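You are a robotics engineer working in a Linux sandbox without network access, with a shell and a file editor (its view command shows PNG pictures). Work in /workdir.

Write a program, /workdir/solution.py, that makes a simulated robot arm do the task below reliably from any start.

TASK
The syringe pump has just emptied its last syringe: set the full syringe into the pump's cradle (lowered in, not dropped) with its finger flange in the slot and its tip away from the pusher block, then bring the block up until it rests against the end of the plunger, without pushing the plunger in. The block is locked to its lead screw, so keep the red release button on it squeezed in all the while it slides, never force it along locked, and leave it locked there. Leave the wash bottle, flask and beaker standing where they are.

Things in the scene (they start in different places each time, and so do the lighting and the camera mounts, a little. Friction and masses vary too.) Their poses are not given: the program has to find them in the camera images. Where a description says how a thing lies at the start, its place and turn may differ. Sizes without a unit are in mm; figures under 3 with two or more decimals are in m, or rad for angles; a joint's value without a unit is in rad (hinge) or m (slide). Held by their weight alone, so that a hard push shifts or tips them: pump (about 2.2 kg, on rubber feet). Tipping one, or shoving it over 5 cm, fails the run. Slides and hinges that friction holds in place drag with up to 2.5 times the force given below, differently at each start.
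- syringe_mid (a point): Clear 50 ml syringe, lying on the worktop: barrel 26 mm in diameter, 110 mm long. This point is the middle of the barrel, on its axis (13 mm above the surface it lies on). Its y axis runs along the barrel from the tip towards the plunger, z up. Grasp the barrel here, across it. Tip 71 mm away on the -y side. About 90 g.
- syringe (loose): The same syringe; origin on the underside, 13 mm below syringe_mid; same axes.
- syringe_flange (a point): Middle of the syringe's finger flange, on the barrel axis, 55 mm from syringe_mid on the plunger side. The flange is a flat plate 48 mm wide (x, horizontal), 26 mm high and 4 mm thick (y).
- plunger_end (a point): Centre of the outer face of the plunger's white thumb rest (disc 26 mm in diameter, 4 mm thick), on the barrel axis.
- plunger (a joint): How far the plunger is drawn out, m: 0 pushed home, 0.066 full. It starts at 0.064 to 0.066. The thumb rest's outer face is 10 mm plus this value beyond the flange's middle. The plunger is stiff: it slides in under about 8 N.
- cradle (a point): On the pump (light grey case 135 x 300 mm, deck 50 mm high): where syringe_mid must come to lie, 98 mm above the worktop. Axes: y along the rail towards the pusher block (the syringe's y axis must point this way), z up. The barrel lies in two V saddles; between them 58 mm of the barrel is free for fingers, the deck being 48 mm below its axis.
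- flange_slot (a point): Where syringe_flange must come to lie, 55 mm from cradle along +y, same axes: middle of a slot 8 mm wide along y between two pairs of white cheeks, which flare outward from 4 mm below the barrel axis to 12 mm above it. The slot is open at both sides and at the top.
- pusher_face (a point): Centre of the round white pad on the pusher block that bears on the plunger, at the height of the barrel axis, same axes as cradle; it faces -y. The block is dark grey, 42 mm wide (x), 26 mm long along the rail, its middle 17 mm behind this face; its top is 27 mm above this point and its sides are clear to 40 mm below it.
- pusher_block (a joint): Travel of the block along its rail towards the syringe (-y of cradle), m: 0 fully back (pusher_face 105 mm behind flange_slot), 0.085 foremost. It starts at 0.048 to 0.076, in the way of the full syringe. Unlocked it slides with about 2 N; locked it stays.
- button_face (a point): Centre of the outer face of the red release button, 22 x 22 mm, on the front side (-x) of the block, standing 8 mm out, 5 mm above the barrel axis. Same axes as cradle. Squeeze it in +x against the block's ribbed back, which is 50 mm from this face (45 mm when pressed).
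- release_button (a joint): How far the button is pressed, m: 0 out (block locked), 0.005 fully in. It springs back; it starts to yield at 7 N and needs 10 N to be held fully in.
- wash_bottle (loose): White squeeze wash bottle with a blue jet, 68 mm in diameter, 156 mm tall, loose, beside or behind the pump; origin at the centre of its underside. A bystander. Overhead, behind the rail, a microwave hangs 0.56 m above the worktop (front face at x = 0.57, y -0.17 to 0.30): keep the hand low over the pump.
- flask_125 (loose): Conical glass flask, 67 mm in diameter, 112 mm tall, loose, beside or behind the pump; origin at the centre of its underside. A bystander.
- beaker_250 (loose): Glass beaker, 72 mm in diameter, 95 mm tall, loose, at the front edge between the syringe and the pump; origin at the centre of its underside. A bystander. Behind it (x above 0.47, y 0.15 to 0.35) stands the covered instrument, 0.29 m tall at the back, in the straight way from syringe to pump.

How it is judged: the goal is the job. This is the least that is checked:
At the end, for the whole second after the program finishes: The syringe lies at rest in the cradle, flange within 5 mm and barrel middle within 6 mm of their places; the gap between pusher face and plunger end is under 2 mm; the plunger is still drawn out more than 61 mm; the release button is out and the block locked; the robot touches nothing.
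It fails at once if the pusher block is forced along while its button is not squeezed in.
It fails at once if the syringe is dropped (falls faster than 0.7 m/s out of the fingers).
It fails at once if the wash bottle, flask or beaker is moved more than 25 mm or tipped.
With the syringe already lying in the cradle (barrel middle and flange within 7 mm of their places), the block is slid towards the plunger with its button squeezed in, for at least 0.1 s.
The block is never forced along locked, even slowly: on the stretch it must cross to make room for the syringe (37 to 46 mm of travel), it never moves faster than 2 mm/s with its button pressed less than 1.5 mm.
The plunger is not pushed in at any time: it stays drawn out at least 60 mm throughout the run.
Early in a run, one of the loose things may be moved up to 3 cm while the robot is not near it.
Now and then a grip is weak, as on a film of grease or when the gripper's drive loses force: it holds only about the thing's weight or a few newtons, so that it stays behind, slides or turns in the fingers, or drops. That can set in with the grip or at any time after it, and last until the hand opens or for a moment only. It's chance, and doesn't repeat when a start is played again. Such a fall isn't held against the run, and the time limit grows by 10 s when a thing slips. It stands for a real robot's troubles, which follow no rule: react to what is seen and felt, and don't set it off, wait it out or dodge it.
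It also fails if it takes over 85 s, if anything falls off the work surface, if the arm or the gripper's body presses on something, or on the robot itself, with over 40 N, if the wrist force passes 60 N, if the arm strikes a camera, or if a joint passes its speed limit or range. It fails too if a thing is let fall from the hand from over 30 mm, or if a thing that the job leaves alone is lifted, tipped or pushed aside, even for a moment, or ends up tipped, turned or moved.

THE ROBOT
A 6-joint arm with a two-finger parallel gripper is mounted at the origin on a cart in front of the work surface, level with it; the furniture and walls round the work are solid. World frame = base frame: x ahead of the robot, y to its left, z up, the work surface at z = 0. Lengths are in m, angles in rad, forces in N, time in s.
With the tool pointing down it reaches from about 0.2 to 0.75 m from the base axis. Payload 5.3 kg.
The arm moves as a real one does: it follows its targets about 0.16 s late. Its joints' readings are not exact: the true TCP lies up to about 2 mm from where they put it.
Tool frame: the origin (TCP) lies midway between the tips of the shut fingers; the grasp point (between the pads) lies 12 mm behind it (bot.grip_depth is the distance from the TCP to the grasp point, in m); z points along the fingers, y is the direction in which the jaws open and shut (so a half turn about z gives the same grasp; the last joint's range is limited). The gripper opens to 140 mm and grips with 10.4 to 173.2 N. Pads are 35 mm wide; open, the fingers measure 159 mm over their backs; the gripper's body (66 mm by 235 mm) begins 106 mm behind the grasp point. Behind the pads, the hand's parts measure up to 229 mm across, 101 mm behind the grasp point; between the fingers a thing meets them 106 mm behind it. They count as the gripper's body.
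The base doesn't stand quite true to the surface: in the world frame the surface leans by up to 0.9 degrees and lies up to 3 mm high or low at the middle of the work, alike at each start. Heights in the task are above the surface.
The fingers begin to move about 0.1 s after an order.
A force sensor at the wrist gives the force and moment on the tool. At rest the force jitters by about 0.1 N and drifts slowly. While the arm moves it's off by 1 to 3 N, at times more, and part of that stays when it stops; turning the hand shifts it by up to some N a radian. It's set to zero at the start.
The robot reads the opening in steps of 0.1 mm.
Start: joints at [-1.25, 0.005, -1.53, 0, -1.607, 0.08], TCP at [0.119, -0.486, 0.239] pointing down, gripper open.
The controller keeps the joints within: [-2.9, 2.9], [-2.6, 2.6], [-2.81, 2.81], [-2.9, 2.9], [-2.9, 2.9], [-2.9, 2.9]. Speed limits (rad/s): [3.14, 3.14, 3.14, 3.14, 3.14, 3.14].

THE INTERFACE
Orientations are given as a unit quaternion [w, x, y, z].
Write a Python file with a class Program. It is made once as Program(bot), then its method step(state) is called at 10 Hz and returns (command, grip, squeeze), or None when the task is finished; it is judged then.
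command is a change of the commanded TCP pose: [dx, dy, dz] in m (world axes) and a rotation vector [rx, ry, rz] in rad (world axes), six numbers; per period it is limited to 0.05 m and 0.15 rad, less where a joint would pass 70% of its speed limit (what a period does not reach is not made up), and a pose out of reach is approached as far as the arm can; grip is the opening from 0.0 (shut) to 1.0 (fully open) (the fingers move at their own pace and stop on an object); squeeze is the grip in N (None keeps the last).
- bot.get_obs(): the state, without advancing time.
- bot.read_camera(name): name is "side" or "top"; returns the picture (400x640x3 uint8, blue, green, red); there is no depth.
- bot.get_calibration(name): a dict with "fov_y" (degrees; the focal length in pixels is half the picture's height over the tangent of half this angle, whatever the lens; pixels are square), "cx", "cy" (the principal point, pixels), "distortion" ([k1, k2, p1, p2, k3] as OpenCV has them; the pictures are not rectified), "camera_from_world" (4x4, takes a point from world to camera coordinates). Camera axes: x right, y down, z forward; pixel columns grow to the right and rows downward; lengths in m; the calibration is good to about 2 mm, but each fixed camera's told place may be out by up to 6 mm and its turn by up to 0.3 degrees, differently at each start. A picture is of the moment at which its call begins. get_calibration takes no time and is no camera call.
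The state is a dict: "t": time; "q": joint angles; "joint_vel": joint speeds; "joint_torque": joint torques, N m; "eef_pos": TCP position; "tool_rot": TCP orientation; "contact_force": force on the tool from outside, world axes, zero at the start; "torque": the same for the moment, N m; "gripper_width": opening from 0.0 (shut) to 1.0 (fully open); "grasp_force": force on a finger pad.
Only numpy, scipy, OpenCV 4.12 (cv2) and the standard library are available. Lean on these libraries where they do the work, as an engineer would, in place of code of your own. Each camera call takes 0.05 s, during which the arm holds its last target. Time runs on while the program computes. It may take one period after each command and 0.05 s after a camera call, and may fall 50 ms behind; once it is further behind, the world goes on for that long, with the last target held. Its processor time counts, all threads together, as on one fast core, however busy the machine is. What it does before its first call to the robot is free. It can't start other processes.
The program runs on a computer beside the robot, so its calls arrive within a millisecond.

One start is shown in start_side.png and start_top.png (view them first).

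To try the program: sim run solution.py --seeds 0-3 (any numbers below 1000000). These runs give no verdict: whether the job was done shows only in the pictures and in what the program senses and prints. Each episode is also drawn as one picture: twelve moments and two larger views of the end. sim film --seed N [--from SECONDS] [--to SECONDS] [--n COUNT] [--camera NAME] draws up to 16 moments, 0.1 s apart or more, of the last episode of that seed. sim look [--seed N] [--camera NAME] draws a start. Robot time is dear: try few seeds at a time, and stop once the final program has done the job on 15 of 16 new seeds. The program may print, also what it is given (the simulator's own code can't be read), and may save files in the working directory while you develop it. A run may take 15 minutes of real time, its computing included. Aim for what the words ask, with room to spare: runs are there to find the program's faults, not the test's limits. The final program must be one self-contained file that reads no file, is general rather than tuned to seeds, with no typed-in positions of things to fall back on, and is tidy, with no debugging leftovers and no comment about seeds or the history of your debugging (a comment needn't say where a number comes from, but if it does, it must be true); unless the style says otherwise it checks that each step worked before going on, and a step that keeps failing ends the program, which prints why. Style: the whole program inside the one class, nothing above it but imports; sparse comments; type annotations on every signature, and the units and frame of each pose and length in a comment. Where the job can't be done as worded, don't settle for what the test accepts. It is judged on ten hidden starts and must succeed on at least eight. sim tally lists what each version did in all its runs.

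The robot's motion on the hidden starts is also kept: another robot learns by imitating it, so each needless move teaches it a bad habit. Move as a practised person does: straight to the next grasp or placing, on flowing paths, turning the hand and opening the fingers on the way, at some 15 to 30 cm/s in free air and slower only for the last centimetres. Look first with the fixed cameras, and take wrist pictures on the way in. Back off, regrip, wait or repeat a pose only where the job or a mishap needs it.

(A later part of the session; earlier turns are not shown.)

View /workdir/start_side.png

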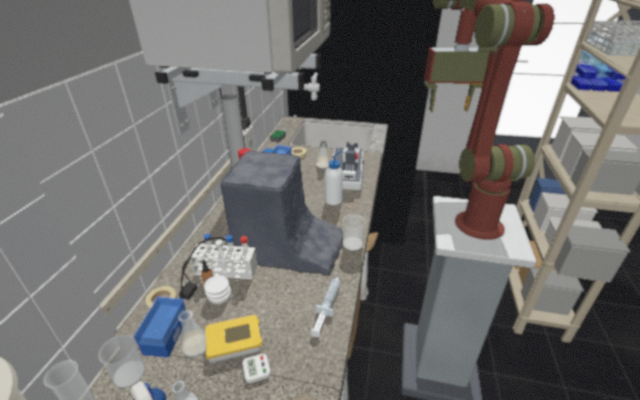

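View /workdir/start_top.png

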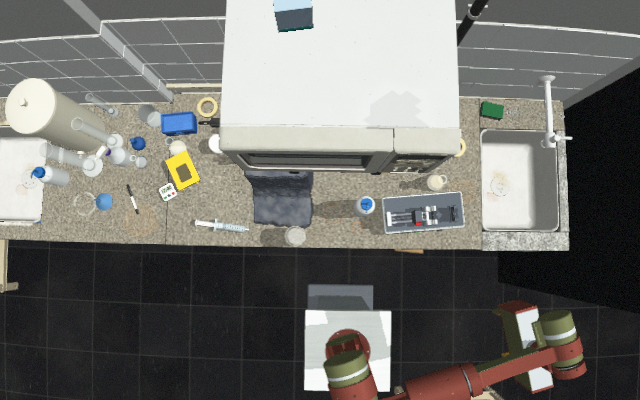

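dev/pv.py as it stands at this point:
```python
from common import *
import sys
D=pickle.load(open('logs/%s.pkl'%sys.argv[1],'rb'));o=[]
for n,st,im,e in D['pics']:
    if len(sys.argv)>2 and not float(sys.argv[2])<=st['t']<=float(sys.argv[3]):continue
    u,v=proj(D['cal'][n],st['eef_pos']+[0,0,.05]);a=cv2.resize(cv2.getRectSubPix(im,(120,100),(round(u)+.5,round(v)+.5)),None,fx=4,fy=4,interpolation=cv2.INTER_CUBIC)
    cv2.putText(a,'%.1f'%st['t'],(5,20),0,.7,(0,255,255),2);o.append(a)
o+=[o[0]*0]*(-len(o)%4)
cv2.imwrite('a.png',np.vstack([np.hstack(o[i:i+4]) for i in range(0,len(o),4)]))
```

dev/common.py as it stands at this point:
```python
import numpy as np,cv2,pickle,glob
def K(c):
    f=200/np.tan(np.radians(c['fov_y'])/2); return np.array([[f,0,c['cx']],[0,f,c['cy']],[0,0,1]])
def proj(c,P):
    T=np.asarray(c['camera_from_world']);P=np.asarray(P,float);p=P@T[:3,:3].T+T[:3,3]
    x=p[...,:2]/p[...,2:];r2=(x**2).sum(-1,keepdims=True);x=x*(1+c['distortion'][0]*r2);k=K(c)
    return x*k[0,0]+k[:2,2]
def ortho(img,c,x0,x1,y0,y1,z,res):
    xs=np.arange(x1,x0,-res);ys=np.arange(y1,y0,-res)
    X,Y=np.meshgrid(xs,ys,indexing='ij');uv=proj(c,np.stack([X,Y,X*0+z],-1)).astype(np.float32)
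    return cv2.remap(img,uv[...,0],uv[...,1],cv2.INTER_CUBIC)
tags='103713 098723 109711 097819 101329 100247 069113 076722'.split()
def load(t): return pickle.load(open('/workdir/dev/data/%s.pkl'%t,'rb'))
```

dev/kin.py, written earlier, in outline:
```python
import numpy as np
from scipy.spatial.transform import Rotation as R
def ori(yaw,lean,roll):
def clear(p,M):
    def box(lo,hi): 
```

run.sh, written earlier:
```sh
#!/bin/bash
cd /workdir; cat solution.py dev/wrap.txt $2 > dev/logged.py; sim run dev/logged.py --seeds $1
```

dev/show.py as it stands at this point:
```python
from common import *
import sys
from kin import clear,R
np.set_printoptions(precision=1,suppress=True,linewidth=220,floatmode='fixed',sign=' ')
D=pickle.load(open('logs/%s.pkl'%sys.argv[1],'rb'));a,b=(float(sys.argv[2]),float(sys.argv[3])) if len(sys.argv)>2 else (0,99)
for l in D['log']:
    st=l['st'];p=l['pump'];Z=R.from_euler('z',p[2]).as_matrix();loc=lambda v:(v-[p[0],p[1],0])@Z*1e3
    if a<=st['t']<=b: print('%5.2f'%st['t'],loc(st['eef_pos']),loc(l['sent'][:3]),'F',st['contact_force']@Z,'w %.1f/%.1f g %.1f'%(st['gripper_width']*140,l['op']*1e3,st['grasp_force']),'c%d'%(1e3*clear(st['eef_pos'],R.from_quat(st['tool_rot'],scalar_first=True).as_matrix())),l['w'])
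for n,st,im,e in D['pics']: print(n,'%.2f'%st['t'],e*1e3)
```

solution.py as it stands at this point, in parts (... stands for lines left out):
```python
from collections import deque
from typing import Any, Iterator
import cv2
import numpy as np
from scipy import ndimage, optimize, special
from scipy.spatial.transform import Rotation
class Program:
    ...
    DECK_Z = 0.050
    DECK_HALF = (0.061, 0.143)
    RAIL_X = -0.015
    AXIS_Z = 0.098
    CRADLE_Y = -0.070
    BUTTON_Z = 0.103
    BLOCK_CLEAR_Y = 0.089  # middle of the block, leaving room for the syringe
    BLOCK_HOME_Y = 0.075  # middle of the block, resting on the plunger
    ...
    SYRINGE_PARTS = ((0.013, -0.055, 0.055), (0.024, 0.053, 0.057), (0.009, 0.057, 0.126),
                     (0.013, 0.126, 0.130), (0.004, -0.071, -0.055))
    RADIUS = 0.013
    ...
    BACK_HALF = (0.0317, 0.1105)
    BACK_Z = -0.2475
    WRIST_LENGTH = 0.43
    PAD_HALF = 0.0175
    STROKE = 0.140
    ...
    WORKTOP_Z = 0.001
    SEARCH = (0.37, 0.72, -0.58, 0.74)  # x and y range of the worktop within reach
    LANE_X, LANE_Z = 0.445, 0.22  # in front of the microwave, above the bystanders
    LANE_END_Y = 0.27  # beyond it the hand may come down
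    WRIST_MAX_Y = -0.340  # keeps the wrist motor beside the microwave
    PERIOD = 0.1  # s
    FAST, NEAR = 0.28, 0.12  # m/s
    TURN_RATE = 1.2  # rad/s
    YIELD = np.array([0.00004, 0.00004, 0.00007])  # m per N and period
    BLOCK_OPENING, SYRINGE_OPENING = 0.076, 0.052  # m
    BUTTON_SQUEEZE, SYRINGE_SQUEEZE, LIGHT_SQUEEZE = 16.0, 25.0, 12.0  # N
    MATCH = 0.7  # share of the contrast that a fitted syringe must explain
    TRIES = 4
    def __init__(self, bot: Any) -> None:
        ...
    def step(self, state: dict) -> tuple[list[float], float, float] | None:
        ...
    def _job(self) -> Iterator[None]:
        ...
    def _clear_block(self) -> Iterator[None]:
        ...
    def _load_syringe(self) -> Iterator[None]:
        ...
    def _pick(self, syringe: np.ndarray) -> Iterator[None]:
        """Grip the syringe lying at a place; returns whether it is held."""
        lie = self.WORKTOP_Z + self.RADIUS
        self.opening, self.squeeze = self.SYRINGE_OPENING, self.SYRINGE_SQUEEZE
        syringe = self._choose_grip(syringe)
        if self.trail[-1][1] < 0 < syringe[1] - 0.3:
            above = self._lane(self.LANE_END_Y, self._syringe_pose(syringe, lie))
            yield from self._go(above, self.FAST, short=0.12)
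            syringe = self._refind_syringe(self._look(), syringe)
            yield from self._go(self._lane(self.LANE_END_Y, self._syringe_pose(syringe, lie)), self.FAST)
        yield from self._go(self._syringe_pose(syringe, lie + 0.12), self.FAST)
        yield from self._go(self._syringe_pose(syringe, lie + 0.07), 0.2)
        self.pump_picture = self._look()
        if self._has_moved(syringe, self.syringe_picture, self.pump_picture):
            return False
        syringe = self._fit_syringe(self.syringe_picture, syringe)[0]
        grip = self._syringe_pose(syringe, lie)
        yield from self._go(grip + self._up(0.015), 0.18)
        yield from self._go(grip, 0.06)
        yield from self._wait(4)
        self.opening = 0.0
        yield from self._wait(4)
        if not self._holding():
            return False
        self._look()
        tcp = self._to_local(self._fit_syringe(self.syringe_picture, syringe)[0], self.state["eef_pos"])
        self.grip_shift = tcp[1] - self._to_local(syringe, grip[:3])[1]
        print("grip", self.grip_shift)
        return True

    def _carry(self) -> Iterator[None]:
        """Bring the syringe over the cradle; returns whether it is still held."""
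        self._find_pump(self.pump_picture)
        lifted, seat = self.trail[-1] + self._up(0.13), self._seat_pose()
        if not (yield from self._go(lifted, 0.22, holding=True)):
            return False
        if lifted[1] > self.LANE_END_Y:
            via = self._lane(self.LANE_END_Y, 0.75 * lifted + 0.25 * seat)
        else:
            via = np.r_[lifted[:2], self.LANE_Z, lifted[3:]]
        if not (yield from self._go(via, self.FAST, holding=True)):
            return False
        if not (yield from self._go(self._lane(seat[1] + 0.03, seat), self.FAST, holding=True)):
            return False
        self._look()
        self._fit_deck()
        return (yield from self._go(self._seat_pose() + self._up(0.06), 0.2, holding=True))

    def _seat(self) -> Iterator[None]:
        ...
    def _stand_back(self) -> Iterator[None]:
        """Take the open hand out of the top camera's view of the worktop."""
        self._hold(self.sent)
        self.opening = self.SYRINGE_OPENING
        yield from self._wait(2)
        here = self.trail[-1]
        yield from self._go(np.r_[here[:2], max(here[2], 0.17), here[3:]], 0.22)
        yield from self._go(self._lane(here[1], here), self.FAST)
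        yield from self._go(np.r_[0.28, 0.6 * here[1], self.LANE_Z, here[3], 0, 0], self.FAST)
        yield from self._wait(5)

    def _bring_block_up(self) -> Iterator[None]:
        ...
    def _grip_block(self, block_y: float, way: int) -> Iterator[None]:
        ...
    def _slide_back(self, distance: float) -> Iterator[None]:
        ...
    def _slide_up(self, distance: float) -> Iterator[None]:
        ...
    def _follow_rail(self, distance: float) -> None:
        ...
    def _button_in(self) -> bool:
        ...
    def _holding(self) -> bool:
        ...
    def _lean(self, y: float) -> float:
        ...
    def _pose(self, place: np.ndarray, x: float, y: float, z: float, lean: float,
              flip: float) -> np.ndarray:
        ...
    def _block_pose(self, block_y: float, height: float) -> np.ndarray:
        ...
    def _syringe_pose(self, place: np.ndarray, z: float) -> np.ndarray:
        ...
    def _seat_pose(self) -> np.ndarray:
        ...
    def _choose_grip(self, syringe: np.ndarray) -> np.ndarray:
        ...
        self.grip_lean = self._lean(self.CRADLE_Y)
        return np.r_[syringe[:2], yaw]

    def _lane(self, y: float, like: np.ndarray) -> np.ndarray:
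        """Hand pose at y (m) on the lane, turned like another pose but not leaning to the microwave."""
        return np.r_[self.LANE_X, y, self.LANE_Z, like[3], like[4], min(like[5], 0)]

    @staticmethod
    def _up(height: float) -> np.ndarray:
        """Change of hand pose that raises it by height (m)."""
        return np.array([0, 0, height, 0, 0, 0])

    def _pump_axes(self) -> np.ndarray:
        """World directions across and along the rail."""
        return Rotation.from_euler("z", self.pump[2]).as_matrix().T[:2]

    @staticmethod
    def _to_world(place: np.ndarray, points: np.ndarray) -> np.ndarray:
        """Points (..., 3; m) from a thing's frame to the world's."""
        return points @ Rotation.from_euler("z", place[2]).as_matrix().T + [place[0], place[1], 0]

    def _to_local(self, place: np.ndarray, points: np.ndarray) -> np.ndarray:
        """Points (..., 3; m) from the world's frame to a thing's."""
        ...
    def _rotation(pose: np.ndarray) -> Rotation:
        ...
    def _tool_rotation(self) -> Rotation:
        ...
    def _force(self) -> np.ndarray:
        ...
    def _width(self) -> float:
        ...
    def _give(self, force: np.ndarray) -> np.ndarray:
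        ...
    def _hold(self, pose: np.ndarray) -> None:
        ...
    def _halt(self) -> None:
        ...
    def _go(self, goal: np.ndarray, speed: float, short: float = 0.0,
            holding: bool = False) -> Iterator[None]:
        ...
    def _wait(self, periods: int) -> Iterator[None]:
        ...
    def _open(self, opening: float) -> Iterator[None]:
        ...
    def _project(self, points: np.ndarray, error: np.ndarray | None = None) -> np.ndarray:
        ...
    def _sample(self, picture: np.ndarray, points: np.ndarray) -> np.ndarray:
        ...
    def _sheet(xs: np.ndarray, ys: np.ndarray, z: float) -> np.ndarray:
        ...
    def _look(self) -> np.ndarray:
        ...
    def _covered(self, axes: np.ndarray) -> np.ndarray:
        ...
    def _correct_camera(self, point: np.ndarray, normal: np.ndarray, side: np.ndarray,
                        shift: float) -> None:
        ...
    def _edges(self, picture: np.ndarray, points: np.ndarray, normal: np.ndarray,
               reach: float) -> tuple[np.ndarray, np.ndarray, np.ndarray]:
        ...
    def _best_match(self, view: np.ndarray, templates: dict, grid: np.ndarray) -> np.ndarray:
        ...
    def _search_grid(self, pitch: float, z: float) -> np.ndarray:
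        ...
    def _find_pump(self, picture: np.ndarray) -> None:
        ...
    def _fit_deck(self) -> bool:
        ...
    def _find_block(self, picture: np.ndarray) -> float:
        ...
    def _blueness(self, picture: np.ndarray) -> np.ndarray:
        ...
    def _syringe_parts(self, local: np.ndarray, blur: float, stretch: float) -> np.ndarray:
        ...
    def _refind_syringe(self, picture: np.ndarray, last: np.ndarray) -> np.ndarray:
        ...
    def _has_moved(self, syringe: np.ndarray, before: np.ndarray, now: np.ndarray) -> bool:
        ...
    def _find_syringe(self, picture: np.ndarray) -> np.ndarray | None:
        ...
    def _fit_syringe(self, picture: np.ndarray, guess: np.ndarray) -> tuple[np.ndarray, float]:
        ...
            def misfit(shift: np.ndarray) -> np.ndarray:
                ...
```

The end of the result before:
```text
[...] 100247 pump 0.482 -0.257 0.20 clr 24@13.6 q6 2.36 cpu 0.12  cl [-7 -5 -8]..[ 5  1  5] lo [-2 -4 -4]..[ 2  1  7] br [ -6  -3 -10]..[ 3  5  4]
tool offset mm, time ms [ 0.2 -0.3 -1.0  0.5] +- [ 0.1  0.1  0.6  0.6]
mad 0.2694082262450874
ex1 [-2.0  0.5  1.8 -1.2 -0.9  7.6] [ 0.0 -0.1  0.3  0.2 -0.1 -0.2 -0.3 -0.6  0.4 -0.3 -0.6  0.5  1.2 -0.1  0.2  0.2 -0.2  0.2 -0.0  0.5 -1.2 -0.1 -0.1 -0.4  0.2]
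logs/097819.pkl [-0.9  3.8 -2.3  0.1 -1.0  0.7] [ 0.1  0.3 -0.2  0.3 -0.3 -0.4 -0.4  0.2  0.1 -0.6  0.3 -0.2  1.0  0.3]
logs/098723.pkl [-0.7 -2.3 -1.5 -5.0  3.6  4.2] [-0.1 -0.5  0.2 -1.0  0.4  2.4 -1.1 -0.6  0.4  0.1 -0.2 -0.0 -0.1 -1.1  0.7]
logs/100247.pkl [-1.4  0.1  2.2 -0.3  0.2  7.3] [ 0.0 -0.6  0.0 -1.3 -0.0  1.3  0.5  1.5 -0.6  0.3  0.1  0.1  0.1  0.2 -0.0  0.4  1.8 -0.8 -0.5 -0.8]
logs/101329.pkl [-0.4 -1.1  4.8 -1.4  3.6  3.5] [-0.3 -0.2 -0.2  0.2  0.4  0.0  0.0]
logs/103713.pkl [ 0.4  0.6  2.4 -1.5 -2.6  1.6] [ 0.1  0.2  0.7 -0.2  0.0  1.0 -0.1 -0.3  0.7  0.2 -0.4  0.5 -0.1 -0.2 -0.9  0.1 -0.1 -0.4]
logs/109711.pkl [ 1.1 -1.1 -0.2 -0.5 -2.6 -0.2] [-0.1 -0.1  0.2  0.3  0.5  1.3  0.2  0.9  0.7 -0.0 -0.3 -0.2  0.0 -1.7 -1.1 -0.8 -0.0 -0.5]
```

```bash
cd /workdir/dev; python3 show.py 101329 4.8 9; python3 pv.py 101329;  python3 show.py 103713 14.8 17.3|grep -v ^top; python3 show.py 109711 14.6 16.5 |grep -v ^top
```

View /workdir/pics/film_19_4.png

```text
 4.85 [-15.0  94.1  93.2] [-15.1  98.1  92.6] F [ 3.9 -3.4  3.2] w 44.9/0.0 g 16.0 c62 _clear_block/_slide_back
 4.95 [-15.0  95.7  93.2] [-15.0  95.7  93.2] F [ 3.5 -3.3  3.1] w 44.9/76.0 g 16.0 c62 _clear_block/_open/_wait
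 5.05 [-15.0  96.7  93.2] [-15.0  95.7  93.2] F [ 3.1 -2.7  2.0] w 44.9/76.0 g 16.0 c61 _clear_block/_open/_wait
 5.15 [-15.2  96.9  93.1] [-15.0  95.7  99.4] F [-2.2  2.7 -0.1] w 63.4/76.0 g 0.0 c61 _load_syringe/_go
 5.36 [-15.1  96.9  93.1] [-15.0  95.7 111.9] F [ 0.2  0.3 -0.2] w 75.8/76.0 g 0.0 c61 _load_syringe/_go
 5.46 [-15.7  97.3  95.2] [-15.0  95.7 130.7] F [-0.3 -0.1 -2.2] w 76.0/76.0 g 0.0 c61 _load_syringe/_go
 5.56 [-15.7  97.4 105.2] [-18.2  97.1 155.9] F [ 0.5  0.7 -2.1] w 76.0/76.0 g 0.0 c59 _load_syringe/_go
 5.66 [-15.2  97.2 122.1] [-24.6  99.9 181.4] F [ 0.7  0.9 -1.2] w 76.0/76.0 g 0.0 c53 _load_syringe/_go
 5.76 [-16.8  98.1 143.9] [-30.8 107.7 200.6] F [ 2.1  0.1  0.0] w 76.0/52.0 g 0.0 c45 _load_syringe/_pick/_go
 5.86 [-21.2 100.1 167.7] [-36.7 120.4 213.5] F [ 0.3 -1.2  0.2] w 76.0/52.0 g 0.0 c44 _load_syringe/_pick/_go
 5.96 [-27.2 105.0 188.8] [-39.2 136.8 220.0] F [ 0.0 -1.5  0.4] w 59.1/52.0 g 0.0 c44 _load_syringe/_pick/_go
 6.06 [-30.9 112.9 207.2] [-38.3 156.6 220.0] F [ 0.8 -1.2  1.5] w 52.9/52.0 g 0.0 c40 _load_syringe/_pick/_go
 6.16 [-33.1 127.3 218.4] [-37.4 176.5 220.0] F [ 0.6 -2.1  0.2] w 52.1/52.0 g 0.0 c31 _load_syringe/_pick/_go
 6.26 [-35.8 148.5 223.1] [-36.5 196.4 220.0] F [-0.4  0.1  0.6] w 52.0/52.0 g 0.0 c26 _load_syringe/_pick/_go
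 6.36 [-36.2 168.9 224.4] [-35.5 216.3 220.0] F [-1.1 -0.2 -0.4] w 52.0/52.0 g 0.0 c31 _load_syringe/_pick/_go
 6.46 [-35.6 188.6 224.7] [-34.6 236.2 220.0] F [-0.1 -0.9 -1.2] w 52.0/52.0 g 0.0 c36 _load_syringe/_pick/_go
 6.56 [-34.9 208.6 224.7] [-33.7 256.1 220.0] F [ 1.2  0.4 -0.1] w 52.0/52.0 g 0.0 c41 _load_syringe/_pick/_go
 6.66 [-34.1 228.5 224.7] [-32.8 276.0 220.0] F [ 0.1 -0.7  0.2] w 52.0/52.0 g 0.0 c47 _load_syringe/_pick/_go
 6.76 [-33.4 248.5 224.7] [-31.9 295.9 220.0] F [ 0.3  0.6 -1.1] w 52.0/52.0 g 0.0 c53 _load_syringe/_pick/_go
 6.86 [-32.6 268.4 224.6] [-31.0 315.8 220.0] F [ 0.4  0.3 -0.3] w 52.0/52.0 g 0.0 c60 _load_syringe/_pick/_go
 6.96 [-31.8 288.3 224.6] [-30.0 335.7 220.0] F [ 2.1 -0.9  0.4] w 52.0/52.0 g 0.0 c67 _load_syringe/_pick/_go
 7.06 [-31.1 308.2 224.6] [-29.1 355.6 220.0] F [ 0.9 -1.2  0.3] w 52.0/52.0 g 0.0 c75 _load_syringe/_pick/_go
 7.16 [-30.3 328.0 224.5] [-28.2 375.4 220.0] F [ 0.9 -1.0 -0.9] w 52.0/52.0 g 0.0 c82 _load_syringe/_pick/_go
 7.26 [-29.6 347.9 224.5] [-27.3 395.3 220.0] F [ 0.9 -0.1  0.1] w 52.0/52.0 g 0.0 c81 _load_syringe/_pick/_go
 7.36 [-29.0 367.7 224.4] [-26.4 415.2 220.0] F [ 2.5 -0.8 -0.0] w 52.0/52.0 g 0.0 c80 _load_syringe/_pick/_go
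 7.46 [-29.4 387.3 224.4] [-25.5 435.1 220.0] F [ 1.6  0.4  0.4] w 52.0/52.0 g 0.0 c80 _load_syringe/_pick/_go
 7.61 [-30.8 412.0 223.8] [-24.6 455.0 220.0] F [ 1.5 -0.6  0.7] w 52.0/52.0 g 0.0 c80 _load_syringe/_pick/_go
 7.71 [-30.1 428.0 224.0] [-23.6 474.9 220.0] F [ 3.0 -1.0  1.0] w 52.0/52.0 g 0.0 c80 _load_syringe/_pick/_go
 7.81 [-29.3 446.3 224.1] [-22.7 494.8 220.0] F [ 2.6 -0.7 -0.7] w 52.0/52.0 g 0.0 c79 _load_syringe/_pick/_go
 7.91 [-28.4 465.6 224.2] [-21.8 514.7 220.0] F [ 2.2  1.4  0.3] w 52.0/52.0 g 0.0 c78 _load_syringe/_pick/_go
 8.01 [-27.2 485.2 224.3] [-20.9 534.6 220.0] F [ 1.7  0.7  0.1] w 52.0/52.0 g 0.0 c77 _load_syringe/_pick/_go
 8.11 [-25.4 505.3 224.4] [-17.5 554.8 217.0] F [ 1.2 -0.2 -0.8] w 52.0/52.0 g 0.0 c76 _load_syringe/_pick/_go
 8.21 [-23.0 525.7 224.3] [-11.7 575.2 211.1] F [ 2.6 -0.6  0.3] w 52.0/52.0 g 0.0 c76 _load_syringe/_pick/_go
 8.31 [-20.1 545.8 222.5] [ -3.3 595.9 202.2] F [ 2.7  1.1  1.0] w 52.0/52.0 g 0.0 c74 _load_syringe/_pick/_go
 8.41 [-16.9 565.1 218.2] [   7.4  617.0  190.3] F [-0.1  0.6  0.4] w 52.0/52.0 g 0.0 c70 _load_syringe/_pick/_go
 8.51 [-10.7 584.9 211.0] [  18.2  638.0  178.4] F [-0.5  0.7 -0.1] w 52.0/52.0 g 0.0 c64 _load_syringe/_pick/_go
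 8.61 [ -1.3 605.8 201.2] [  29.0  659.0  166.6] F [ 1.4 -0.4 -0.3] w 52.0/52.0 g 0.0 c56 _load_syringe/_pick/_go
 8.71 [   9.1  626.7  190.1] [  39.8  680.0  154.7] F [ 2.0  1.1 -0.1] w 52.0/52.0 g 0.0 c56 _load_syringe/_pick/_go
 8.81 [  19.8  647.6  178.6] [  50.6  701.0  142.8] F [ 2.3  0.6  0.1] w 52.0/52.0 g 0.0 c65 _load_syringe/_pick/_go
 8.91 [  33.4  668.1  171.1] [  50.6  701.0  142.8] F [-7.9 -6.2 44.9] w 52.0/52.0 g 0.0 c75 
top 0.00 [ 0.0  0.0  0.0  0.0  0.0  0.0]
top 0.95 [-1.6 -1.9  1.5 -2.9  3.0  0.5]
top 2.00 [-1.5 -1.8  1.7 -2.4  3.3  1.0]
top 5.15 [-0.8 -1.2  3.5 -1.4  3.4  2.2]
top 7.46 [-0.8 -1.2  3.6 -1.4  3.4  2.3]
14.86 [-14.7 -70.9 120.5] [-15.0 -70.1 110.0] F [-0.0 -0.3 -1.6] w 25.6/0.0 g 25.0 c55 _load_syringe/_seat
14.96 [-14.9 -70.8 116.3] [-15.0 -70.1 106.5] F [ 0.0  0.0 -0.9] w 25.6/0.0 g 25.0 c55 _load_syringe/_seat
15.06 [-15.0 -70.8 112.5] [-15.0 -70.1 103.0] F [ 0.1 -0.1 -0.7] w 25.6/0.0 g 25.0 c55 _load_syringe/_seat
15.16 [-15.1 -70.8 108.9] [-15.0 -70.1  99.5] F [-0.2 -0.1 -1.3] w 25.6/0.0 g 25.0 c55 _load_syringe/_seat
15.26 [-15.1 -70.8 105.3] [-15.0 -70.1  96.6] F [ 0.2 -0.1 -1.3] w 25.6/0.0 g 25.0 c55 _load_syringe/_seat
15.36 [-14.9 -70.9 102.4] [-15.1 -70.2  96.6] F [-0.5 -1.2  7.9] w 25.6/0.0 g 25.0 c55 _load_syringe/_seat
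15.46 [-14.4 -71.2 100.3] [-15.1 -70.2  96.5] F [-0.4 -1.5  7.8] w 25.6/0.0 g 25.0 c55 _load_syringe/_seat
15.56 [-14.3 -71.3  99.2] [-15.1 -70.3  96.5] F [-0.2 -2.2  7.6] w 25.6/0.0 g 25.0 c55 _load_syringe/_seat
15.66 [-14.2 -71.3  98.8] [-15.1 -70.4  96.4] F [ 0.2 -1.7  7.5] w 25.6/0.0 g 25.0 c55 _load_syringe/_seat
15.76 [-14.2 -71.3  98.6] [-15.1 -70.5  96.3] F [ 0.0 -1.6  7.9] w 25.6/0.0 g 25.0 c55 _load_syringe/_seat
15.86 [-14.2 -71.3  98.5] [-15.1 -70.5  96.2] F [ 0.2 -0.8  7.3] w 25.6/0.0 g 25.0 c56 _load_syringe/_seat
15.96 [-14.4 -71.4  97.8] [-15.0 -70.5  95.7] F [ 1.4 -0.0  3.0] w 25.7/0.0 g 12.0 c56 _load_syringe/_seat
16.06 [-14.7 -71.4  97.3] [-15.0 -70.5  95.2] F [ 1.4 -0.5  3.3] w 25.7/0.0 g 12.0 c56 _load_syringe/_seat
16.16 [-14.9 -71.3  96.7] [-15.0 -70.5  94.8] F [ 1.1 -0.5  4.3] w 25.7/0.0 g 12.0 c56 _load_syringe/_seat
16.26 [-14.8 -71.4  96.4] [-14.9 -70.5  94.6] F [ 1.2 -0.0  6.9] w 25.7/0.0 g 12.0 c56 _load_syringe/_seat
16.36 [-14.7 -71.4  96.3] [-14.9 -70.5  94.6] F [ 1.0  0.3  8.1] w 25.7/0.0 g 12.0 c56 _load_syringe/_seat
16.46 [-14.6 -71.4  96.2] [-14.9 -70.5  94.7] F [ 0.7  0.5  9.0] w 25.7/0.0 g 12.0 c56 _load_syringe/_seat
16.56 [-14.6 -71.4  96.2] [-14.6 -71.4  96.2] F [ 0.6  0.6  9.2] w 25.7/60.0 g 12.0 c56 _load_syringe/_seat/_open/_wait
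16.66 [-14.6 -71.4  96.2] [-14.6 -71.4  96.2] F [ 0.7  0.7  9.1] w 25.7/60.0 g 12.0 c56 _load_syringe/_seat/_open/_wait
16.76 [-14.9 -71.4  95.2] [-14.6 -71.4 101.2] F [ 0.2  0.1 -0.2] w 44.3/60.0 g 0.0 c56 _bring_block_up/_go
16.86 [-15.2 -71.7  94.9] [-14.6 -71.4 111.2] F [ 0.5 -0.1  0.0] w 58.1/60.0 g 0.0 c56 _bring_block_up/_go
16.96 [-15.7 -71.5  96.0] [-14.6 -71.4 126.2] F [-0.0 -0.6 -1.5] w 59.7/60.0 g 0.0 c56 _bring_block_up/_go
17.06 [-16.5 -71.1 102.2] [-14.7 -64.1 141.5] F [ 0.6 -0.4 -0.9] w 59.9/76.0 g 0.0 c57 _bring_block_up/_grip_block/_go
17.16 [-16.6 -71.1 114.4] [-14.9 -49.4 152.1] F [ 0.1  0.1 -0.6] w 60.0/76.0 g 0.0 c57 _bring_block_up/_grip_block/_go
17.26 [-16.2 -67.5 129.9] [-15.2 -27.4 158.0] F [ 0.5 -1.4  0.7] w 72.7/76.0 g 0.0 c57 _bring_block_up/_grip_block/_go
14.62 [-16.3 -69.3 110.9] [-14.9 -66.2 109.6] F [-0.1  1.4  3.1] w 25.7/0.0 g 12.0 c66 _load_syringe/_seat
14.72 [-16.0 -68.9 110.2] [-14.9 -66.2 109.0] F [ 0.1 -0.6  3.2] w 25.7/0.0 g 12.0 c65 _load_syringe/_seat
14.82 [-15.7 -68.2 109.7] [-14.9 -66.2 108.5] F [-0.4 -0.8  3.2] w 25.7/0.0 g 12.0 c64 _load_syringe/_seat
14.92 [-15.7 -67.3 108.8] [-14.9 -66.2 105.0] F [-0.5 -0.2 -0.9] w 25.7/0.0 g 12.0 c64 _load_syringe/_seat
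15.02 [-15.5 -66.9 108.1] [-14.9 -66.2 101.5] F [-0.4 -0.3 -0.4] w 25.7/0.0 g 12.0 c63 _load_syringe/_seat
15.12 [-15.1 -66.8 106.5] [-14.9 -66.2  98.0] F [-0.6 -0.1 -0.5] w 25.7/0.0 g 12.0 c63 _load_syringe/_seat
15.22 [-14.8 -66.8 104.4] [-14.9 -66.1  95.7] F [-0.0  0.2 -1.0] w 25.7/0.0 g 12.0 c63 _load_syringe/_seat
15.32 [-14.7 -66.8 101.6] [-14.9 -66.1  94.0] F [-0.4  0.0 -0.2] w 25.7/0.0 g 12.0 c63 _load_syringe/_seat
15.42 [-14.8 -66.7  98.5] [-14.9 -66.1  92.8] F [ 0.4 -0.3 -0.6] w 25.7/0.0 g 12.0 c63 _load_syringe/_seat
15.52 [-14.7 -66.8  96.5] [-15.0 -66.1  92.4] F [-1.2 -1.0  4.9] w 25.7/0.0 g 12.0 c63 _load_syringe/_seat
15.62 [-14.7 -66.8  95.1] [-15.0 -66.2  92.0] F [-1.2 -1.4  4.7] w 25.7/0.0 g 12.0 c63 _load_syringe/_seat
15.72 [-14.7 -66.8  94.0] [-15.1 -66.2  91.6] F [-0.8 -1.5  4.9] w 25.7/0.0 g 12.0 c63 _load_syringe/_seat
15.82 [-14.7 -66.8  93.6] [-15.2 -66.2  91.8] F [-1.7 -0.5  9.8] w 25.7/0.0 g 12.0 c63 _load_syringe/_seat
15.92 [-14.7 -66.8  93.6] [-14.7 -66.8  93.6] F [-2.5  0.0 12.4] w 25.7/60.0 g 12.0 c63 _load_syringe/_seat/_open/_wait
16.02 [-14.7 -66.8  93.6] [-14.7 -66.8  93.6] F [-2.5 -0.2 12.8] w 25.7/60.0 g 12.0 c63 _load_syringe/_seat/_open/_wait
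16.12 [-14.9 -66.7  92.8] [-14.7 -66.8  98.6] F [-0.3 -0.5  0.2] w 44.3/60.0 g 0.0 c63 _bring_block_up/_go
16.22 [-14.9 -66.6  92.6] [-14.7 -66.8 108.6] F [ 0.2 -0.4  0.5] w 58.1/60.0 g 0.0 c63 _bring_block_up/_go
16.32 [-15.2 -66.5  93.5] [-14.7 -66.8 123.6] F [ 0.1 -0.1 -0.9] w 59.7/60.0 g 0.0 c63 _bring_block_up/_go
16.42 [-16.1 -65.9  99.5] [-14.8 -59.7 139.0] F [ 0.8 -0.5 -1.9] w 59.9/76.0 g 0.0 c63 _bring_block_up/_grip_block/_go
```

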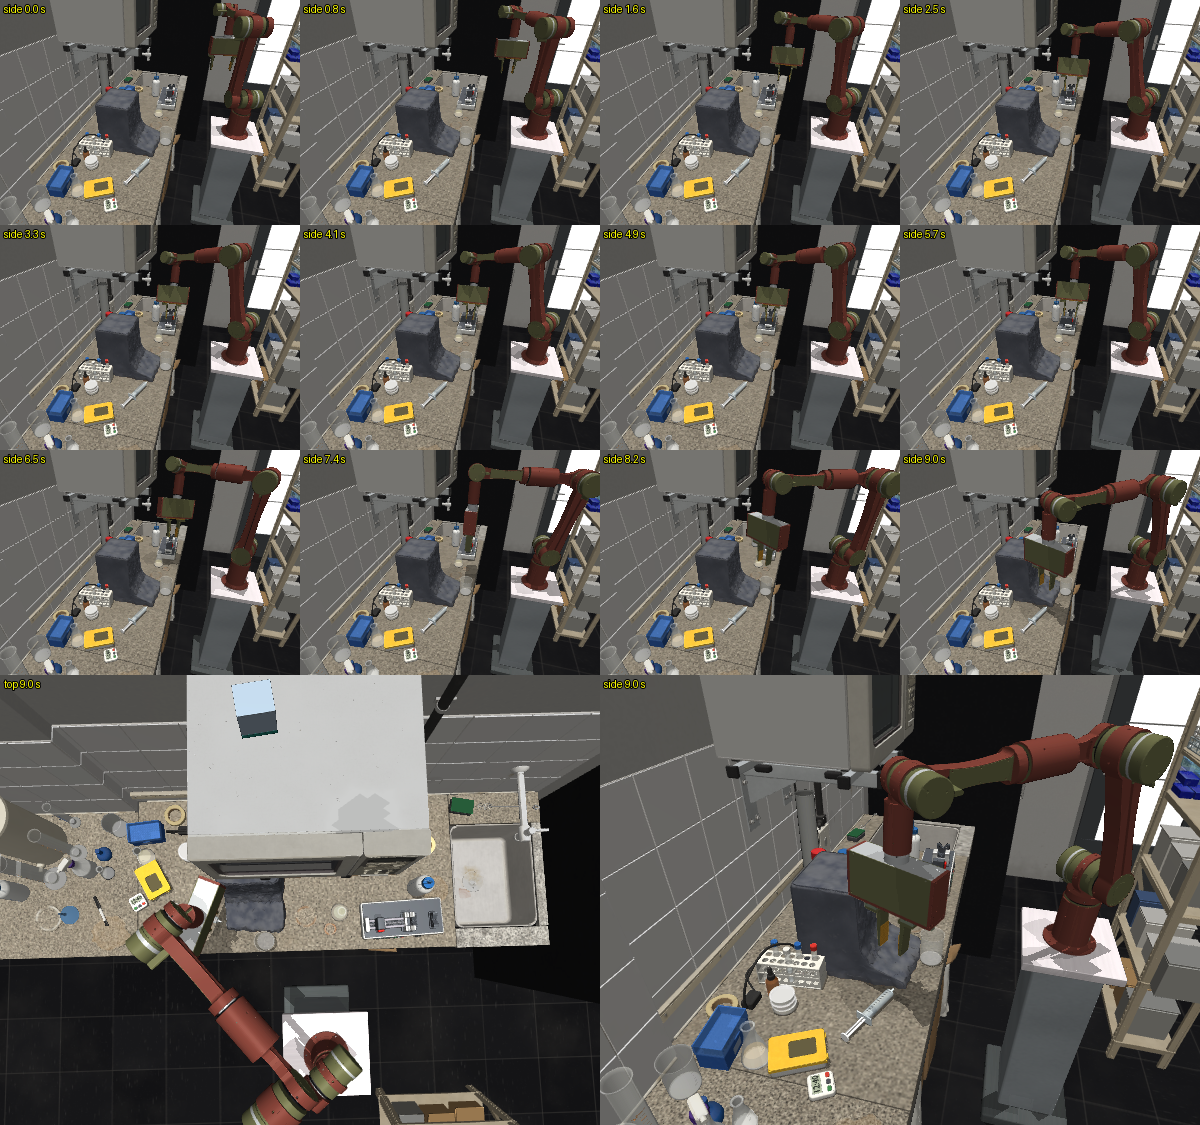

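```bash
cd /workdir/dev; cat > hv.py <<'E'
from common import *
import sys,os;sys.path.insert(0,'..')
from solution import Program
from kin import R
out=[]
for t in sys.argv[1:]:
    D=pickle.load(open('logs/%s.pkl'%t,'rb'));p=Program(None);p.calibration=D['cal']['top'];L=D['log'];P=[x for x in D['pics'] if x[0]=='top'];row=[]
    for i,(n,st,im,e) in enumerate(P[:-1]):
        l=min(L,key=lambda l:abs(l['st']['t']-st['t']))
        if not 20<st['gripper_width']*140<30:continue
        p.camera_error=P[i+1][3];M=R.from_quat(st['tool_rot'],scalar_first=True).as_matrix()
        lean=np.linalg.norm(l['sent'][4:]);depth=.009-.0175*np.sin(lean)
        mid=st['eef_pos']-M[:,2]*0;yaw=np.arctan2(-M[1,1],-M[0,1])
        if np.cos(yaw-.0)<0:yaw+=np.pi
        pl=np.r_[mid[:2],yaw];pl[:2]=p._to_world(pl,np.array([0,-depth*np.tan(lean),0]))[:2]
        res=.0004;v=p._sample(cv2.resize(im,None,fx=1,fy=1),p._to_world(pl,p._sheet(np.arange(.045,-.045,-res),np.arange(.16,-.09,-res),mid[2]+depth)))
        for y in(-.071,-.055,.055,.13):u=int((.16-y)/res);cv2.line(v,(u,0),(u,50),(0,0,255));cv2.line(v,(u,175),(u,225),(0,0,255))
        cv2.putText(v,t+' %.1f'%st['t'],(5,20),0,.6,(0,255,255),2);row.append(v)
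    out.append(np.hstack((row+[row[0]*0]*3)[:3]))
cv2.imwrite('a.png',np.vstack(out))
E
python3 hv.py 103713 098723 109711 097819 100247; python3 show.py 109711 12.8 14.7|grep -v ^top;python3 show.py 109711 8.3 10|grep -v ^top
```

View /workdir/dev/a.png

```text
12.87 [-35.3  11.3 222.4] [-30.2 -38.4 206.9] F [-0.3  1.3  0.1] w 25.6/0.0 g 25.0 c29 _load_syringe/_carry/_go
12.97 [-35.3  -7.2 219.7] [-26.5 -50.9 193.8] F [-1.4 -0.3  0.1] w 25.6/0.0 g 25.0 c25 _load_syringe/_carry/_go
13.07 [-32.8 -25.4 212.9] [-21.9 -58.4 176.3] F [-0.1 -0.6  0.3] w 25.6/0.0 g 25.0 c34 _load_syringe/_carry/_go
13.17 [-28.5 -41.2 201.1] [-18.4 -64.0 160.7] F [ 0.4 -1.2  0.6] w 25.6/0.0 g 25.0 c46 _load_syringe/_seat/_go
13.27 [-23.4 -52.8 186.5] [-16.1 -67.8 146.9] F [-0.0  0.8 -1.4] w 25.6/0.0 g 25.0 c54 _load_syringe/_seat/_go
13.37 [-17.7 -61.7 172.6] [-15.0 -69.6 135.1] F [ 1.0 -1.0 -0.6] w 25.6/0.0 g 25.0 c59 _load_syringe/_seat/_go
13.47 [-15.3 -66.6 157.1] [-14.8 -69.6 126.6] F [ 0.5 -0.6 -0.9] w 25.6/0.0 g 25.0 c63 _load_syringe/_seat/_go
13.62 [-14.6 -69.6 139.5] [-14.9 -69.6 120.6] F [ 0.4 -1.0 -0.8] w 25.6/0.0 g 25.0 c65 _load_syringe/_seat/_wait
13.72 [-14.5 -70.1 131.6] [-14.9 -69.6 117.1] F [-0.3 -0.7 -1.2] w 25.6/0.0 g 25.0 c65 _load_syringe/_seat/_wait
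13.82 [-14.7 -70.2 124.9] [-14.9 -69.6 113.6] F [ 0.0 -0.6 -1.3] w 25.6/0.0 g 25.0 c66 _load_syringe/_seat
13.92 [-14.9 -70.0 120.0] [-14.9 -69.3 112.9] F [ 0.7  4.2  2.2] w 25.6/0.0 g 25.0 c66 _load_syringe/_seat
14.02 [-15.4 -69.6 116.7] [-14.9 -68.8 112.5] F [-0.1  6.1  4.1] w 25.6/0.0 g 25.0 c66 _load_syringe/_seat
14.12 [-15.5 -69.6 114.9] [-14.9 -68.3 112.0] F [ 0.5  6.6  4.3] w 25.6/0.0 g 25.0 c66 _load_syringe/_seat
14.22 [-15.6 -69.5 113.9] [-14.9 -67.7 111.6] F [ 0.3  6.9  4.7] w 25.6/0.0 g 25.0 c66 _load_syringe/_seat
14.32 [-15.9 -69.4 113.1] [-14.9 -67.1 111.2] F [ 0.6  7.0  4.5] w 25.6/0.0 g 25.0 c66 _load_syringe/_seat
14.42 [-16.2 -69.2 112.4] [-14.9 -66.6 110.8] F [ 0.9  7.0  4.7] w 25.6/0.0 g 25.0 c66 _load_syringe/_seat
14.52 [-16.2 -69.2 111.5] [-14.9 -66.3 110.1] F [ 0.4  3.6  1.9] w 25.7/0.0 g 12.0 c66 _load_syringe/_seat
14.62 [-16.3 -69.3 110.9] [-14.9 -66.2 109.6] F [-0.1  1.4  3.1] w 25.7/0.0 g 12.0 c66 _load_syringe/_seat
 8.37 [-45.8 668.8  76.8] [-47.2 666.9  32.0] F [-0.4 -0.3 -0.1] w 52.0/52.0 g 0.0 c122 _load_syringe/_pick/_go
 8.47 [-46.1 668.5  59.1] [-47.2 666.7  19.0] F [ 0.8 -1.2 -0.3] w 52.0/52.0 g 0.0 c125 _load_syringe/_pick/_go
 8.57 [-46.4 668.2  42.8] [-47.2 666.5  10.7] F [ 0.4 -0.6 -0.7] w 52.0/52.0 g 0.0 c130 _load_syringe/_pick/_wait
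 8.67 [-46.8 667.8  28.3] [-47.2 666.5   7.0] F [ 0.4  0.2 -0.9] w 52.0/52.0 g 0.0 c136 _load_syringe/_pick/_wait
 8.77 [-47.3 667.2  17.4] [-47.2 666.5   5.1] F [-0.1 -0.4 -1.4] w 52.0/52.0 g 0.0 c141 _load_syringe/_pick/_wait
 8.87 [-47.1 666.5  10.9] [-47.2 666.5   5.1] F [ 0.1 -0.3 -0.3] w 52.0/52.0 g 0.0 c145 _load_syringe/_pick/_wait
 8.97 [-47.1 666.4   7.6] [-47.2 666.5   5.1] F [-0.0 -0.2 -0.9] w 52.0/0.0 g 0.0 c147 _load_syringe/_pick/_wait
 9.07 [-47.1 666.4   6.3] [-47.2 666.5   5.1] F [-0.1 -0.3 -0.2] w 52.0/0.0 g 0.0 c147 _load_syringe/_pick/_wait
 9.17 [-47.0 666.4   6.0] [-47.2 666.5   5.1] F [-0.1 -0.5 -0.1] w 33.5/0.0 g 0.0 c147 _load_syringe/_pick/_wait
 9.27 [-47.1 666.4   5.9] [-47.2 666.5   5.1] F [-0.1 -0.6  1.0] w 25.6/0.0 g 25.0 c148 _load_syringe/_pick/_wait
 9.37 [-53.4 667.3   5.9] [-53.6 667.4  10.5] F [-0.1 -0.4  0.8] w 25.6/0.0 g 25.0 c148 _load_syringe/_carry/_go
 9.52 [-53.4 667.3   5.9] [-53.6 667.4  21.3] F [-0.2 -0.5 -0.1] w 25.6/0.0 g 23.9 c148 _load_syringe/_carry/_go
 9.62 [-53.5 667.2   5.9] [-53.6 667.4  37.6] F [ 1.3  1.2 -0.4] w 25.6/0.0 g 23.9 c148 _load_syringe/_carry/_go
 9.72 [-56.4 664.1   9.8] [-53.6 667.4  59.2] F [-0.0 -1.4 -3.4] w 25.6/0.0 g 23.9 c145 _load_syringe/_carry/_go
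 9.82 [-56.0 664.6  24.8] [-53.6 667.4  80.9] F [-0.2 -1.3 -3.2] w 25.6/0.0 g 23.9 c138 _load_syringe/_carry/_go
 9.92 [-54.8 665.9  45.0] [-53.6 667.4 102.6] F [-0.5 -0.7 -1.0] w 25.6/0.0 g 23.9 c129 _load_syringe/_carry/_go
```

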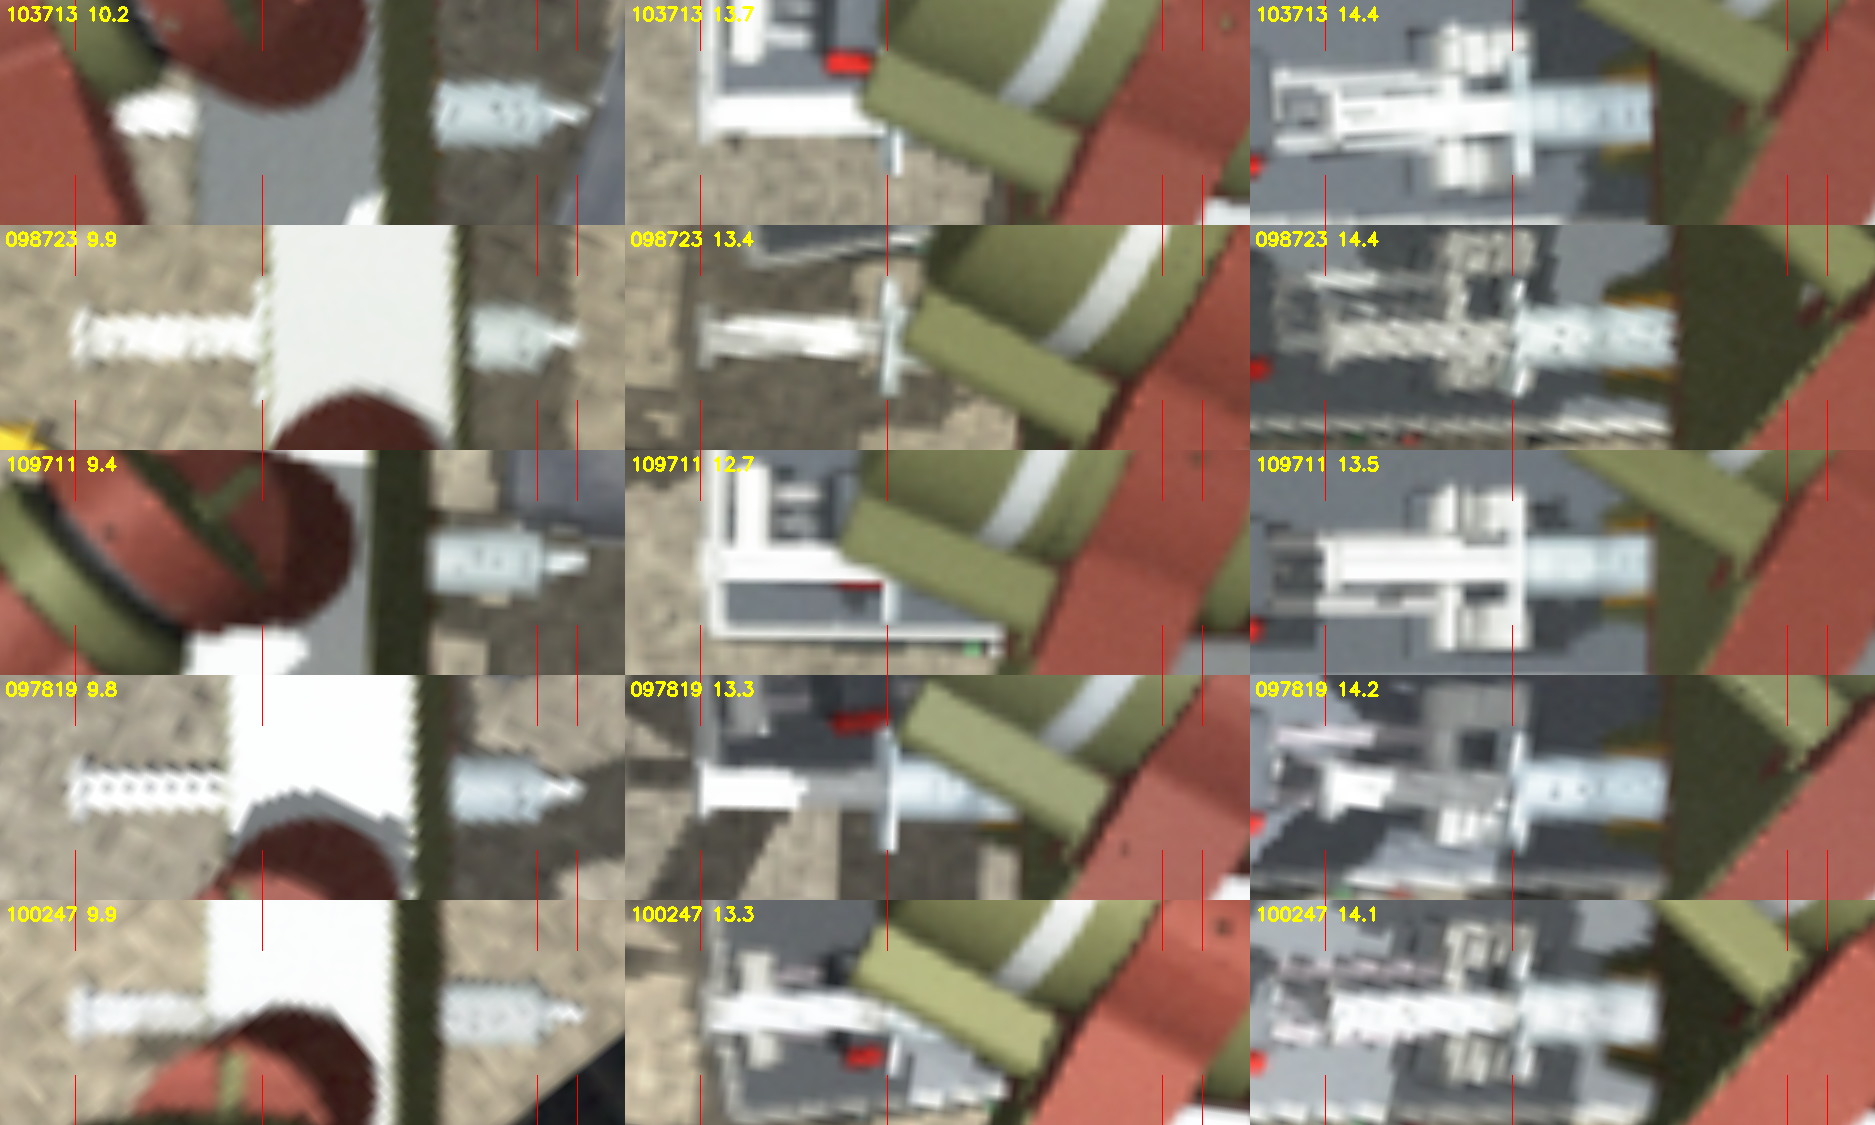

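```bash
cd /workdir/dev; cat > m1.py <<'E'
from common import *
import sys
from kin import R
np.set_printoptions(precision=2,suppress=True,linewidth=220,floatmode='fixed',sign=' ')
for t in sys.argv[1:]:
  D=pickle.load(open('logs/%s.pkl'%t,'rb'));L=[l for l in D['log'] if l['w'].endswith('_seat')];Z=R.from_euler('z',L[0]['pump'][2]).as_matrix();z=L[0]['st'];print(t)
  for l in L:
    st=l['st'];F=(st['contact_force']-z['contact_force'])@Z;M=(st['torque']-z['torque'])@Z
    if np.linalg.norm(F)>1.8:print('%.2f z %.1f'%(st['t'],st['eef_pos'][2]*1e3),F,M)
E
python3 m1.py 109711 103713 100247 098723; cd ..; sim film --seed 2 --from 13.5 --to 16.2 --n 4 --camera side;
```

```text
109711
13.92 z 120.0 [ 0.71  4.76  3.50] [ 1.40 -0.09  0.00]
14.02 z 116.7 [-0.14  6.73  5.35] [ 2.29 -0.09 -0.01]
14.12 z 114.9 [ 0.47  7.24  5.62] [ 2.20 -0.08 -0.02]
14.22 z 113.9 [ 0.28  7.55  6.04] [ 2.31 -0.08 -0.02]
14.32 z 113.1 [ 0.58  7.60  5.78] [ 2.17 -0.16 -0.05]
14.42 z 112.4 [ 0.89  7.55  5.96] [ 2.29 -0.17 -0.04]
14.52 z 111.5 [ 0.38  4.25  3.19] [ 1.20 -0.10 -0.00]
14.62 z 110.9 [-0.11  1.98  4.39] [ 0.55  0.02  0.01]
14.72 z 110.2 [ 0.06  0.01  4.53] [ 0.10  0.04  0.00]
14.82 z 109.7 [-0.47 -0.16  4.47] [ 0.10  0.01  0.00]
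15.52 z 96.5 [-1.24 -0.42  6.22] [-0.03  0.25  0.02]
15.62 z 95.1 [-1.20 -0.76  5.95] [-0.07  0.28  0.03]
15.72 z 94.0 [-0.80 -0.86  6.18] [-0.08  0.20  0.03]
15.82 z 93.6 [-1.77  0.10 11.08] [ 0.09  0.40  0.04]
103713
15.36 z 102.4 [-0.81 -1.18  9.52] [ 0.18  0.33  0.05]
15.46 z 100.3 [-0.66 -1.43  9.43] [ 0.00  0.20  0.03]
15.56 z 99.2 [-0.52 -2.11  9.22] [-0.00  0.15  0.03]
15.66 z 98.8 [-0.08 -1.62  9.19] [ 0.05  0.17  0.03]
15.76 z 98.6 [-0.27 -1.55  9.60] [ 0.02  0.22  0.04]
15.86 z 98.5 [-0.13 -0.74  8.94] [ 0.13  0.15  0.04]
15.96 z 97.8 [ 1.07  0.04  4.65] [ 0.13 -0.26 -0.03]
16.06 z 97.3 [ 1.06 -0.43  4.98] [ 0.08 -0.21 -0.02]
16.16 z 96.7 [ 0.81 -0.39  5.92] [ 0.07 -0.25 -0.01]
16.26 z 96.4 [ 0.93  0.06  8.52] [ 0.22 -0.22  0.08]
16.36 z 96.3 [ 0.67  0.39  9.80] [ 0.31 -0.18  0.11]
16.46 z 96.2 [  0.39   0.56  10.70] [ 0.35 -0.10  0.09]
100247
15.00 z 102.7 [-1.06 -0.37  8.36] [ 0.23  0.26  0.03]
15.10 z 100.5 [-0.60 -0.51  7.65] [ 0.15  0.08  0.00]
15.20 z 99.2 [-1.03 -0.49  8.08] [ 0.18  0.07 -0.00]
15.30 z 98.7 [-0.77 -0.79  7.56] [ 0.11  0.04 -0.01]
15.40 z 98.4 [-0.46 -0.80  7.48] [ 0.12  0.03 -0.00]
15.50 z 98.2 [-0.67 -0.72  8.18] [ 0.18  0.03 -0.00]
15.60 z 97.3 [ 0.13  0.13  3.64] [ 0.09 -0.12 -0.02]
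15.90 z 94.5 [-2.38  0.91  2.48] [ 0.07  0.44 -0.08]
098723
picture: /workdir/pics/part_0_2.png
```

```bash
cd /workdir; python3 - <<'E'
s=open('solution.py').read()
s=s.replace('''        yield from self._go(self._syringe_pose(syringe, lie + 0.12), self.FAST)
        yield from self._go(self._syringe_pose(syringe, lie + 0.07), 0.2)
''','''        yield from self._go(self._at_lane_height(self._syringe_pose(syringe, lie)), self.FAST)
        yield from self._go(self._syringe_pose(syringe, lie + 0.08), self.FAST)
''').replace("lifted, seat = self.trail[-1] + self._up(0.13), self._seat_pose()","lifted, seat = self._at_lane_height(self.trail[-1]), self._seat_pose()").replace("self._go(lifted, 0.22, holding","self._go(lifted, self.FAST, holding").replace('''            via = self._lane(self.LANE_END_Y, 0.75 * lifted + 0.25 * seat)
        else:
            via = np.r_[lifted[:2], self.LANE_Z, lifted[3:]]
''','''            via = self._lane(self.LANE_END_Y, 0.75 * lifted + 0.25 * seat)
        else:
            via = self._lane(lifted[1], lifted)
''').replace('''    @staticmethod
    def _up(''','''    def _at_lane_height(self, pose: np.ndarray) -> np.ndarray:
        """The hand pose raised so that the hand's body is higher than the covered instrument."""
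        return np.r_[pose[:2], self.LANE_Z, pose[3:]]

    @staticmethod
    def _up(''').replace("np.r_[here[:2], max(here[2], 0.17), here[3:]], 0.22","self._at_lane_height(here), self.FAST")
open('solution.py','w').write(s)
E
cat > dev/probe.txt <<'E'

_B2 = Program
class Program(_B2):
    def _seat(s):
        s.squeeze = 70
        yield from s._go(s._seat_pose() + s._up(0.04), 0.1); yield from s._wait(5)
        s._look(); s._fit_deck(); seat = s._seat_pose(); al = np.r_[s._pump_axes()[1], 0, 0, 0]
        for dy in (-9, -6, -3, 0, 3, 6, 9):
            yield from s._go(seat + al * dy * 1e-3 + s._up(0.042), 0.1); yield from s._wait(6)
            z = s._force()
            while np.linalg.norm(s._force() - z) < 2 and s.sent[2] > seat[2] - .004:
                s._hold(s.sent - s._up(.0012)); yield
            print(dy, (s._to_local(s.pump, s.state['eef_pos']) * 1e3).round(1), 'h %.1f' % (1e3 * (s.state['eef_pos'][2] - seat[2])), (s._force() - z).round(1))
            s._halt(); yield from s._go(s.sent + s._up(0.015), 0.1)
        raise RuntimeError('probe done')
E
dev/run.sh 2 dev/probe.txt; dev/run.sh 5 dev/probe.txt
```

```text
seed 2: ran (38.21 s, 0.06 s of it while the program computed)
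  peaks (forces smoothed over 0.04 s; joint_speed as a share of its limit): {'wrist_N': 11.32, 'joint_speed': 0.28}
  printed:
    tag 109711
    corr 0.9983034610566326 550
    grip -3.656344558810277e-05
    -9 [-14.8 -79.1 115.6] h 25.5 [-0.5 -0.3  6.8]
    -6 [-14.9 -75.9 112.7] h 22.6 [0.2 1.8 1.5]
    -3 [-15.3 -73.4 108. ] h 17.9 [0.5 2.2 2.5]
    0 [-14.8 -70.1 103.3] h 13.2 [-1.1 -0.3  4.8]
    3 [-14.6 -67.8  91.6] h 1.5 [1.1 0.8 6.5]
    6 [-14.8 -64.2 103.3] h 13.2 [-0.2  0.2  4.2]
    9 [-14.7 -61.2 106.8] h 16.7 [-0.1 -1.8  1.6]
    Stopped at 36.9 s: probe done
seed 2 drawn, picture: /workdir/pics/film_20_2.png
1 run
seed 5: ran (39.11 s, 0.06 s of it while the program computed)
  peaks (forces smoothed over 0.04 s; joint_speed as a share of its limit): {'wrist_N': 11.91, 'joint_speed': 0.31}
  printed:
    tag 100247
    corr 0.998229414382743 565
    grip -0.00012698766713640274
    -9 [-15.  -79.3 116. ] h 25.6 [-0.7 -0.   6.8]
    -6 [-14.8 -75.5 111.8] h 21.4 [-0.6  2.9  2.3]
    -3 [-15.2 -73.2 108.3] h 17.9 [-0.1  1.7  1. ]
    0 [-15.1 -70.3 103.7] h 13.3 [-0.   0.   4.4]
    3 [-15.2 -66.7  91.8] h 1.3 [-5.  -1.7  7.4]
    6 [-15.1 -64.4 103.7] h 13.2 [-0.3 -0.3  3.5]
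    9 [-14.9 -61.8 106.2] h 15.8 [ 0.5 -2.4  2.2]
    Stopped at 37.8 s: probe done
seed 5 drawn, picture: /workdir/pics/film_21_5.png
1 run
```

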